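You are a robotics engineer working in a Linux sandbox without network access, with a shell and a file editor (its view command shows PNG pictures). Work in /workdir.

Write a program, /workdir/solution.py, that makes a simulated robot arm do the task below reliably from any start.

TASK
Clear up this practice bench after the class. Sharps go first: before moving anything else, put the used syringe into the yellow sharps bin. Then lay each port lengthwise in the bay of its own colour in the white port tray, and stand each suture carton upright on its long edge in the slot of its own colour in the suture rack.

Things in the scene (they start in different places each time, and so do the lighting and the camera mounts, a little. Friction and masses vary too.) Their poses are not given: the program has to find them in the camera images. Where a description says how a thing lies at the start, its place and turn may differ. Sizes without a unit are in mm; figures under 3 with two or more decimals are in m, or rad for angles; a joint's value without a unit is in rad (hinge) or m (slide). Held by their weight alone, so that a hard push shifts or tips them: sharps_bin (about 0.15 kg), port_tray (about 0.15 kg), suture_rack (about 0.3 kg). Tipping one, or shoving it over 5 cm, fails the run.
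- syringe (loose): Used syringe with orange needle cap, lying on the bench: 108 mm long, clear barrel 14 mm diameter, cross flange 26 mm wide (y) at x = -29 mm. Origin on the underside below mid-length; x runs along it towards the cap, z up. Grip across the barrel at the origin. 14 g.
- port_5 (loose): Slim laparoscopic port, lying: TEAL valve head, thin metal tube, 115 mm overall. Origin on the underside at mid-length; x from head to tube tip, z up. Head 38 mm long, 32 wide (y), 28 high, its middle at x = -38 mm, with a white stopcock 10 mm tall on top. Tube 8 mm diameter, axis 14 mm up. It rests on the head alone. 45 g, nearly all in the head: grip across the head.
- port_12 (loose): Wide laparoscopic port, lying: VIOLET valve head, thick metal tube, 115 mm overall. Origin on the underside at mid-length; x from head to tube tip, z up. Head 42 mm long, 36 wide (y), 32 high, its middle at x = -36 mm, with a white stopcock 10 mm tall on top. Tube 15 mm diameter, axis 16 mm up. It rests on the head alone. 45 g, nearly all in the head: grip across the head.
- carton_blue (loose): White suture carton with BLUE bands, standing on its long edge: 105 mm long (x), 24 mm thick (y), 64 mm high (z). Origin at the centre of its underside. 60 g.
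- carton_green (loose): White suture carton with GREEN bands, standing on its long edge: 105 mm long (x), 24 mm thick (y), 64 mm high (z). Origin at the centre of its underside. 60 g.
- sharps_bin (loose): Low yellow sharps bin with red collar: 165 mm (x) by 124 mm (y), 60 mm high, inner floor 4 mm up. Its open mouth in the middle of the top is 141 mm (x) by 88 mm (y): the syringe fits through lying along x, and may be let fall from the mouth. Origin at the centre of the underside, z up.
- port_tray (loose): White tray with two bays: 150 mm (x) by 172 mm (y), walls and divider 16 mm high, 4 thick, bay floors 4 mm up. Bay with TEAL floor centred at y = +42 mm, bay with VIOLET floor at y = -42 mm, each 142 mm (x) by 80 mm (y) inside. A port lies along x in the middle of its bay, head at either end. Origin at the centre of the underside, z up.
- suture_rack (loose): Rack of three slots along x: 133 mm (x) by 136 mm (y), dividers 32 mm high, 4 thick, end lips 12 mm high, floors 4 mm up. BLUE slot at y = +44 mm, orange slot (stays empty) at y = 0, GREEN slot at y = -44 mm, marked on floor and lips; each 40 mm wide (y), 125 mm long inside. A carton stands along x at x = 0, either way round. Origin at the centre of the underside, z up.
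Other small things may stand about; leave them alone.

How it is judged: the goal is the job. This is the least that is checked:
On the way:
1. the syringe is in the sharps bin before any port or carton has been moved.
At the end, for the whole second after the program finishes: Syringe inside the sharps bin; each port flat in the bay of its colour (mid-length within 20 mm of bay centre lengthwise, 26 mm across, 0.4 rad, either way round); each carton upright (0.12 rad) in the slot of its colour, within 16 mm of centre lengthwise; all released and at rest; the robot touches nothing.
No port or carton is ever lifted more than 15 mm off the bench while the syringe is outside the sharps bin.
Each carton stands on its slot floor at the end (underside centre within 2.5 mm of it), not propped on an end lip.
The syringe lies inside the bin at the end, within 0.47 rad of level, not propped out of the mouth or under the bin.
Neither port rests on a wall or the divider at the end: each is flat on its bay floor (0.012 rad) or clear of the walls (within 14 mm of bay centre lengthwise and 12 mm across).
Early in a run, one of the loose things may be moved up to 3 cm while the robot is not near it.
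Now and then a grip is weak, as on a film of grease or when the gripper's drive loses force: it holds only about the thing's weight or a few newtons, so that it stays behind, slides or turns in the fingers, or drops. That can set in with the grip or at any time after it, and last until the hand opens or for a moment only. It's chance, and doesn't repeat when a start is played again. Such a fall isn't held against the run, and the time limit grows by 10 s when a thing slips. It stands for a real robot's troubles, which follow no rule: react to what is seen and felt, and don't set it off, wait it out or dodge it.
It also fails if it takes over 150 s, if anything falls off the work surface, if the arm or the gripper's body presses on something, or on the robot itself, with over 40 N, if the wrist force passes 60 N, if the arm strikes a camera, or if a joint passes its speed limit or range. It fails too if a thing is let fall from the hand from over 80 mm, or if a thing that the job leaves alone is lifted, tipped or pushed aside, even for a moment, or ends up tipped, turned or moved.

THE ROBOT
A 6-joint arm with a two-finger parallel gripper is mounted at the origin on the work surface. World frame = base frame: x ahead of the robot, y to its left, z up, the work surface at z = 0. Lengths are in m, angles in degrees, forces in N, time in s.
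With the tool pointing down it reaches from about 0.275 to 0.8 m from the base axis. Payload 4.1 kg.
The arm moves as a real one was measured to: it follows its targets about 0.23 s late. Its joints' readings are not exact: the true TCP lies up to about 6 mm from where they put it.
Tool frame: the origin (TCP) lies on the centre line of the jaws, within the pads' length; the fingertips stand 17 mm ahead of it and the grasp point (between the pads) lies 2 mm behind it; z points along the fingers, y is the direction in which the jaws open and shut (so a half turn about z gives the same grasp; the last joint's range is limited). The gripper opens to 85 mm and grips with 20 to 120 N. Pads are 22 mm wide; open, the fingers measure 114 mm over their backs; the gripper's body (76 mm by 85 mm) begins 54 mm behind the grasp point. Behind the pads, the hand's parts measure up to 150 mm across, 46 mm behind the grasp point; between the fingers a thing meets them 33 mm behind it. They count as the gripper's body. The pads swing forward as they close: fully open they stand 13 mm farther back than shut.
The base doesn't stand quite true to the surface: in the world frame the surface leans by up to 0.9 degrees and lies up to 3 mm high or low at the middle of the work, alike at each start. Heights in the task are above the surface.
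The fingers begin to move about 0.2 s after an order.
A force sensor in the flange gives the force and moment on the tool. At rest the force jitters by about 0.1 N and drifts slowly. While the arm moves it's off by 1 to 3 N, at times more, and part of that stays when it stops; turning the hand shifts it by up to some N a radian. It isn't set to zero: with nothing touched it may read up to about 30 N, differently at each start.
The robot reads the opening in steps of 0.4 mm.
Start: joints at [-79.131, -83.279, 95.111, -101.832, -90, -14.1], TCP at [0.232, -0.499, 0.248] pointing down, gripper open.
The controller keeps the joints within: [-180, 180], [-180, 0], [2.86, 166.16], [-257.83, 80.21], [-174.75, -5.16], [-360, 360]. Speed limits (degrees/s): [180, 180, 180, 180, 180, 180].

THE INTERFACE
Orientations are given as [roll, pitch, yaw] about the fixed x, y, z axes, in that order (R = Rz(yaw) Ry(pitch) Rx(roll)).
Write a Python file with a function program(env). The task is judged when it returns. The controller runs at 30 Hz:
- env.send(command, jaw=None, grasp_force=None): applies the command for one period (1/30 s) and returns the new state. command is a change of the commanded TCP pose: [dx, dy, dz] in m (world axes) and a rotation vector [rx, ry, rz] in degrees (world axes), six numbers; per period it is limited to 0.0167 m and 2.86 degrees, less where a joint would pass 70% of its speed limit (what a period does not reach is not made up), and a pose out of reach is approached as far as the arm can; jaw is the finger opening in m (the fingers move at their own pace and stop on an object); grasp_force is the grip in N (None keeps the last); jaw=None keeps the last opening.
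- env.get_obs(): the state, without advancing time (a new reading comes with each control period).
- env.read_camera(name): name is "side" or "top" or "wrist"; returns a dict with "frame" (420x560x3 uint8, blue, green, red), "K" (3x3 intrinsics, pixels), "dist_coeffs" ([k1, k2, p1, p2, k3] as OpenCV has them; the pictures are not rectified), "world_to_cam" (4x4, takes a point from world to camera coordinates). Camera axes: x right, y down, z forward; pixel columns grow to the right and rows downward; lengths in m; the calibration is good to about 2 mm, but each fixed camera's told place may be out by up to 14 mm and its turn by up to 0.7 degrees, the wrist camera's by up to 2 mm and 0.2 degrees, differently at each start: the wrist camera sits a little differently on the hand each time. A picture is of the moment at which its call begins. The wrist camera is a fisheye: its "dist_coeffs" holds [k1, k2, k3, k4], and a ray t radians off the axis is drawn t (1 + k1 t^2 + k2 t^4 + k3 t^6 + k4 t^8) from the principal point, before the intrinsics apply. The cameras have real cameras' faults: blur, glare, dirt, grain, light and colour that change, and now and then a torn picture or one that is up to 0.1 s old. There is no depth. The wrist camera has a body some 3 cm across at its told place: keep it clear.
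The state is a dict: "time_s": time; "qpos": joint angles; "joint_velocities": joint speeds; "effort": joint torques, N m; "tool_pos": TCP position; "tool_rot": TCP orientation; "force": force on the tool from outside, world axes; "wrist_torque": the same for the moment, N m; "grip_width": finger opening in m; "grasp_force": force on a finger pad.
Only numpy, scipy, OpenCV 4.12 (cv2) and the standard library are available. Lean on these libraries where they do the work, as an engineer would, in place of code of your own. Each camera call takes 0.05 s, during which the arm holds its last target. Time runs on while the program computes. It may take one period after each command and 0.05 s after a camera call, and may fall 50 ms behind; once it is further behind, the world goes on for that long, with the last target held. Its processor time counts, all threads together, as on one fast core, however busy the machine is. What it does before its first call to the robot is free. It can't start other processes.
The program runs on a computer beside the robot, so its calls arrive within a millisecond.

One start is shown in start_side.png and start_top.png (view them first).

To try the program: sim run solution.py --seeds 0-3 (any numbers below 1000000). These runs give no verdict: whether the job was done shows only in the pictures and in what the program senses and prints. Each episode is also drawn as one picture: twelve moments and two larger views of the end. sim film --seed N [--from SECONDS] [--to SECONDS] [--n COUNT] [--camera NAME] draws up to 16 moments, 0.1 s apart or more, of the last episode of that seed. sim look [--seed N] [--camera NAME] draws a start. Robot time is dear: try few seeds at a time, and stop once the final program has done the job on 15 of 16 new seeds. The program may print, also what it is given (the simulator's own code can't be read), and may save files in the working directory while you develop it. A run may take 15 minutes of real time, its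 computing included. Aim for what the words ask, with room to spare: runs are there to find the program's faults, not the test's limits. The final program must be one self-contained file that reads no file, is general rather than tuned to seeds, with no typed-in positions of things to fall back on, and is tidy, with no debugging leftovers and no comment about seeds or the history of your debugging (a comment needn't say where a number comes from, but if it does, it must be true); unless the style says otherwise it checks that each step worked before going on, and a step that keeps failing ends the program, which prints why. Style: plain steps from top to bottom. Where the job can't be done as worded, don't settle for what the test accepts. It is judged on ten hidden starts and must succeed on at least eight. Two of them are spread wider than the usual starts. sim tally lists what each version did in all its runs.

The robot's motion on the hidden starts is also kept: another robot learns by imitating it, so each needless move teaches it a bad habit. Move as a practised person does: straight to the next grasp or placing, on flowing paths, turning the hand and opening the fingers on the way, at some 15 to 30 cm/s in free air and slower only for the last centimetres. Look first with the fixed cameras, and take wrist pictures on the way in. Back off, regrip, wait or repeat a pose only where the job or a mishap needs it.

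View /workdir/start_side.png

View /workdir/start_top.png

```bash
cd /workdir; ls -la; sim --help; nproc; python3 -c "import cv2,scipy,numpy;print(cv2.__version__,scipy.__version__,numpy.__version__)"; python3 --version; pip list 2>/dev/null
```

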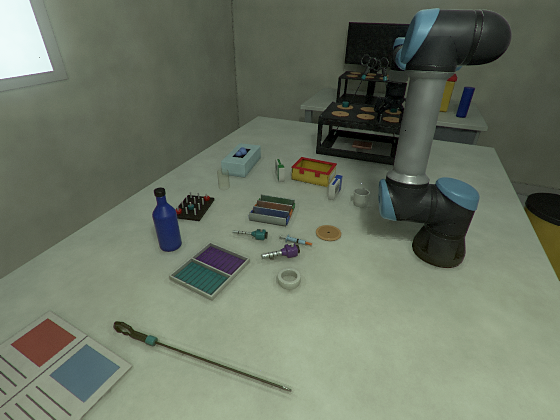

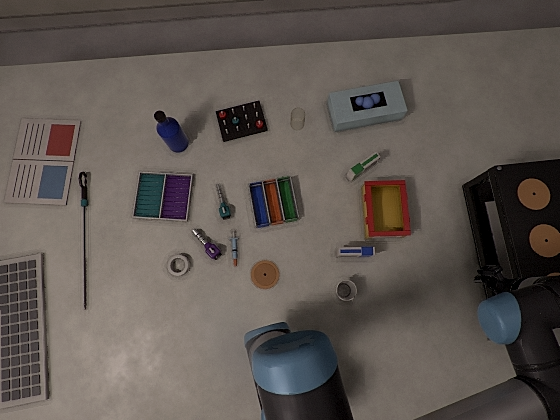

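```text
total 652
drwxr-xr-x  3 agent agent   4096 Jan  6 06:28 .
drwxr-xr-x 23 root  root    4096 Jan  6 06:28 ..
drwxr-xr-x  2 agent agent   4096 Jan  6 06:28 pics
-rw-r--r--  1 agent agent 325900 Jan  1  1970 start_side.png
-rw-r--r--  1 agent agent 326037 Jan  1  1970 start_top.png
usage: sim [-h] {run,look,film,tally} ...

positional arguments:
  {run,look,film,tally}

options:
  -h, --help            show this help message and exit
4
4.12.0 1.16.1 2.3.5
Python 3.13.15
```

```bash
cd /workdir; sim run --help; sim look --help; sim film --help; sim tally --help; ls pics; python3 -c "
import cv2
a=cv2.imread('start_top.png');print(a.shape)
cv2.imwrite('/tmp/a.png',cv2.resize(a[90:330,120:440],None,fx=4,fy=4,interpolation=cv2.INTER_CUBIC))
a=cv2.imread('start_side.png');print(a.shape)
cv2.imwrite('/tmp/b.png',cv2.resize(a[120:320,140:400],None,fx=5,fy=5,interpolation=cv2.INTER_CUBIC))"
```

View /tmp/a.png

View /tmp/b.png

```text
usage: sim run [-h] [--seeds SEEDS] [--film] program

positional arguments:
  program

options:
  -h, --help     show this help message and exit
  --seeds SEEDS
  --film
usage: sim look [-h] [--seed SEED] [--camera CAMERA]

options:
  -h, --help       show this help message and exit
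  --seed SEED
  --camera CAMERA
usage: sim film [-h] [--seed SEED] [--from START] [--to STOP] [--n N]
                [--camera CAMERA]

options:
  -h, --help       show this help message and exit
  --seed SEED
  --from START
  --to STOP
  --n N
  --camera CAMERA
usage: sim tally [-h] [program]

positional arguments:
  program

options:
  -h, --help  show this help message and exit
(420, 560, 3)
(420, 560, 3)
```

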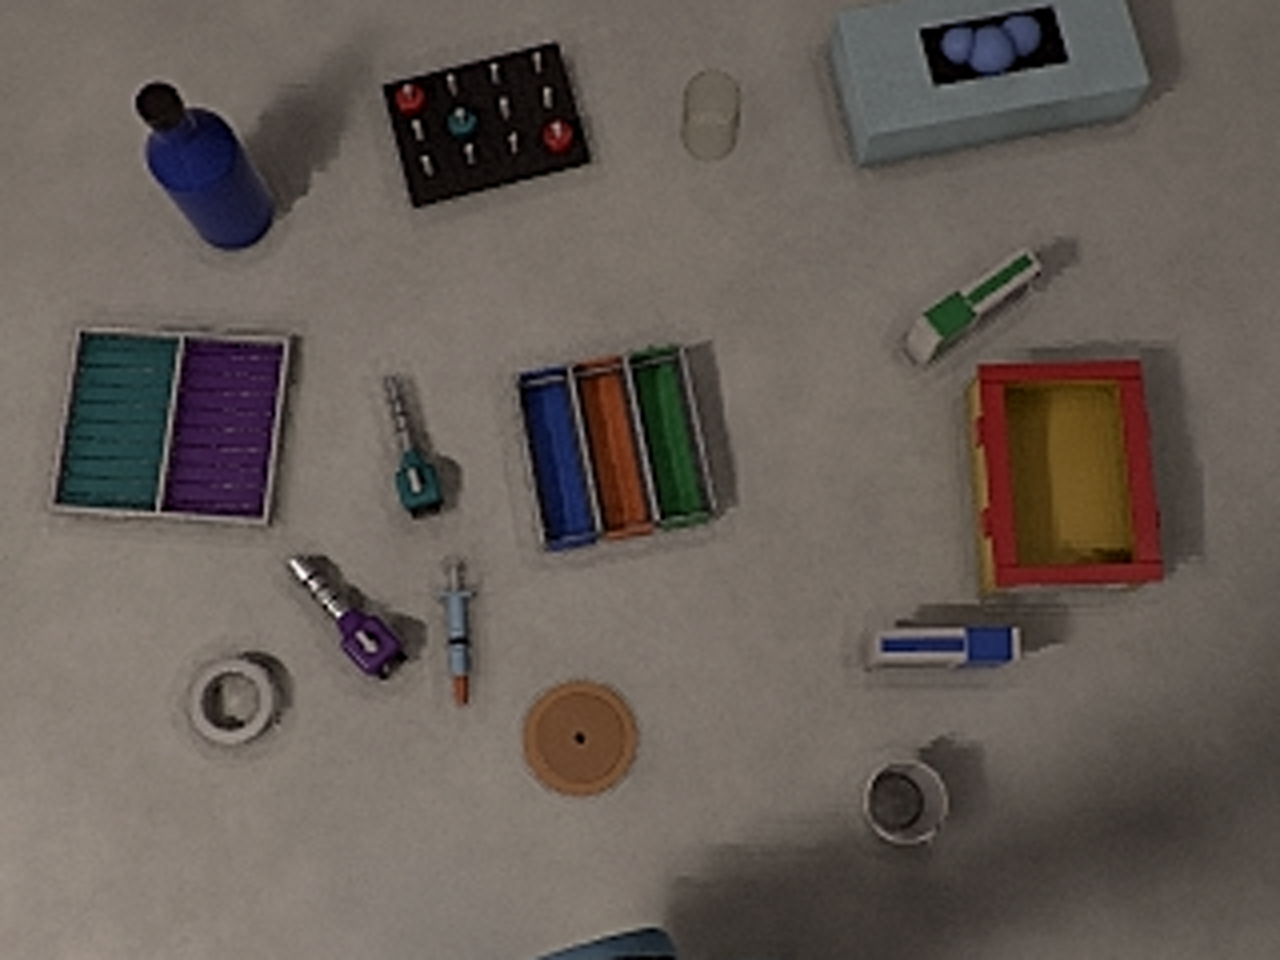

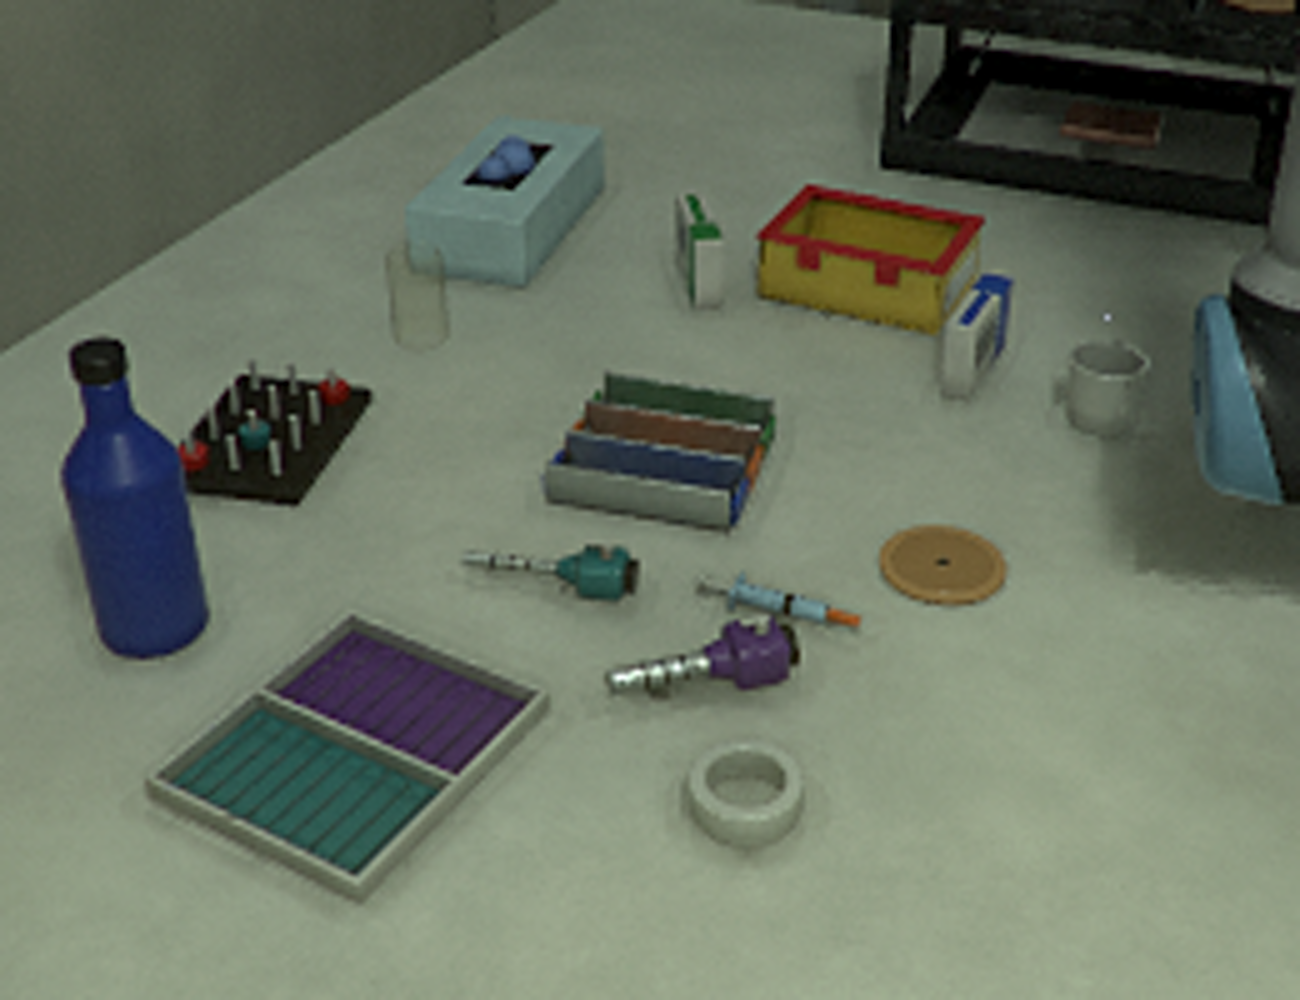

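```bash
cd /workdir; time sim look --seed 1 --camera top; sim look --seed 1 --camera wrist; sim look --seed 2;  ls -la pics
```

```text
picture: /workdir/pics/look_1.png
picture: /workdir/pics/look_2.png
picture: /workdir/pics/look_3.png
total 872
drwxr-xr-x 2 agent agent   4096 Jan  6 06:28 .
drwxr-xr-x 3 agent agent   4096 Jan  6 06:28 ..
-rw-r--r-- 1 agent agent 319364 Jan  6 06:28 look_1.png
-rw-r--r-- 1 agent agent 233179 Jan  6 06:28 look_2.png
-rw-r--r-- 1 agent agent 329703 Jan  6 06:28 look_3.png

real	0m6.239s
user	0m0.030s
sys	0m0.023s
```

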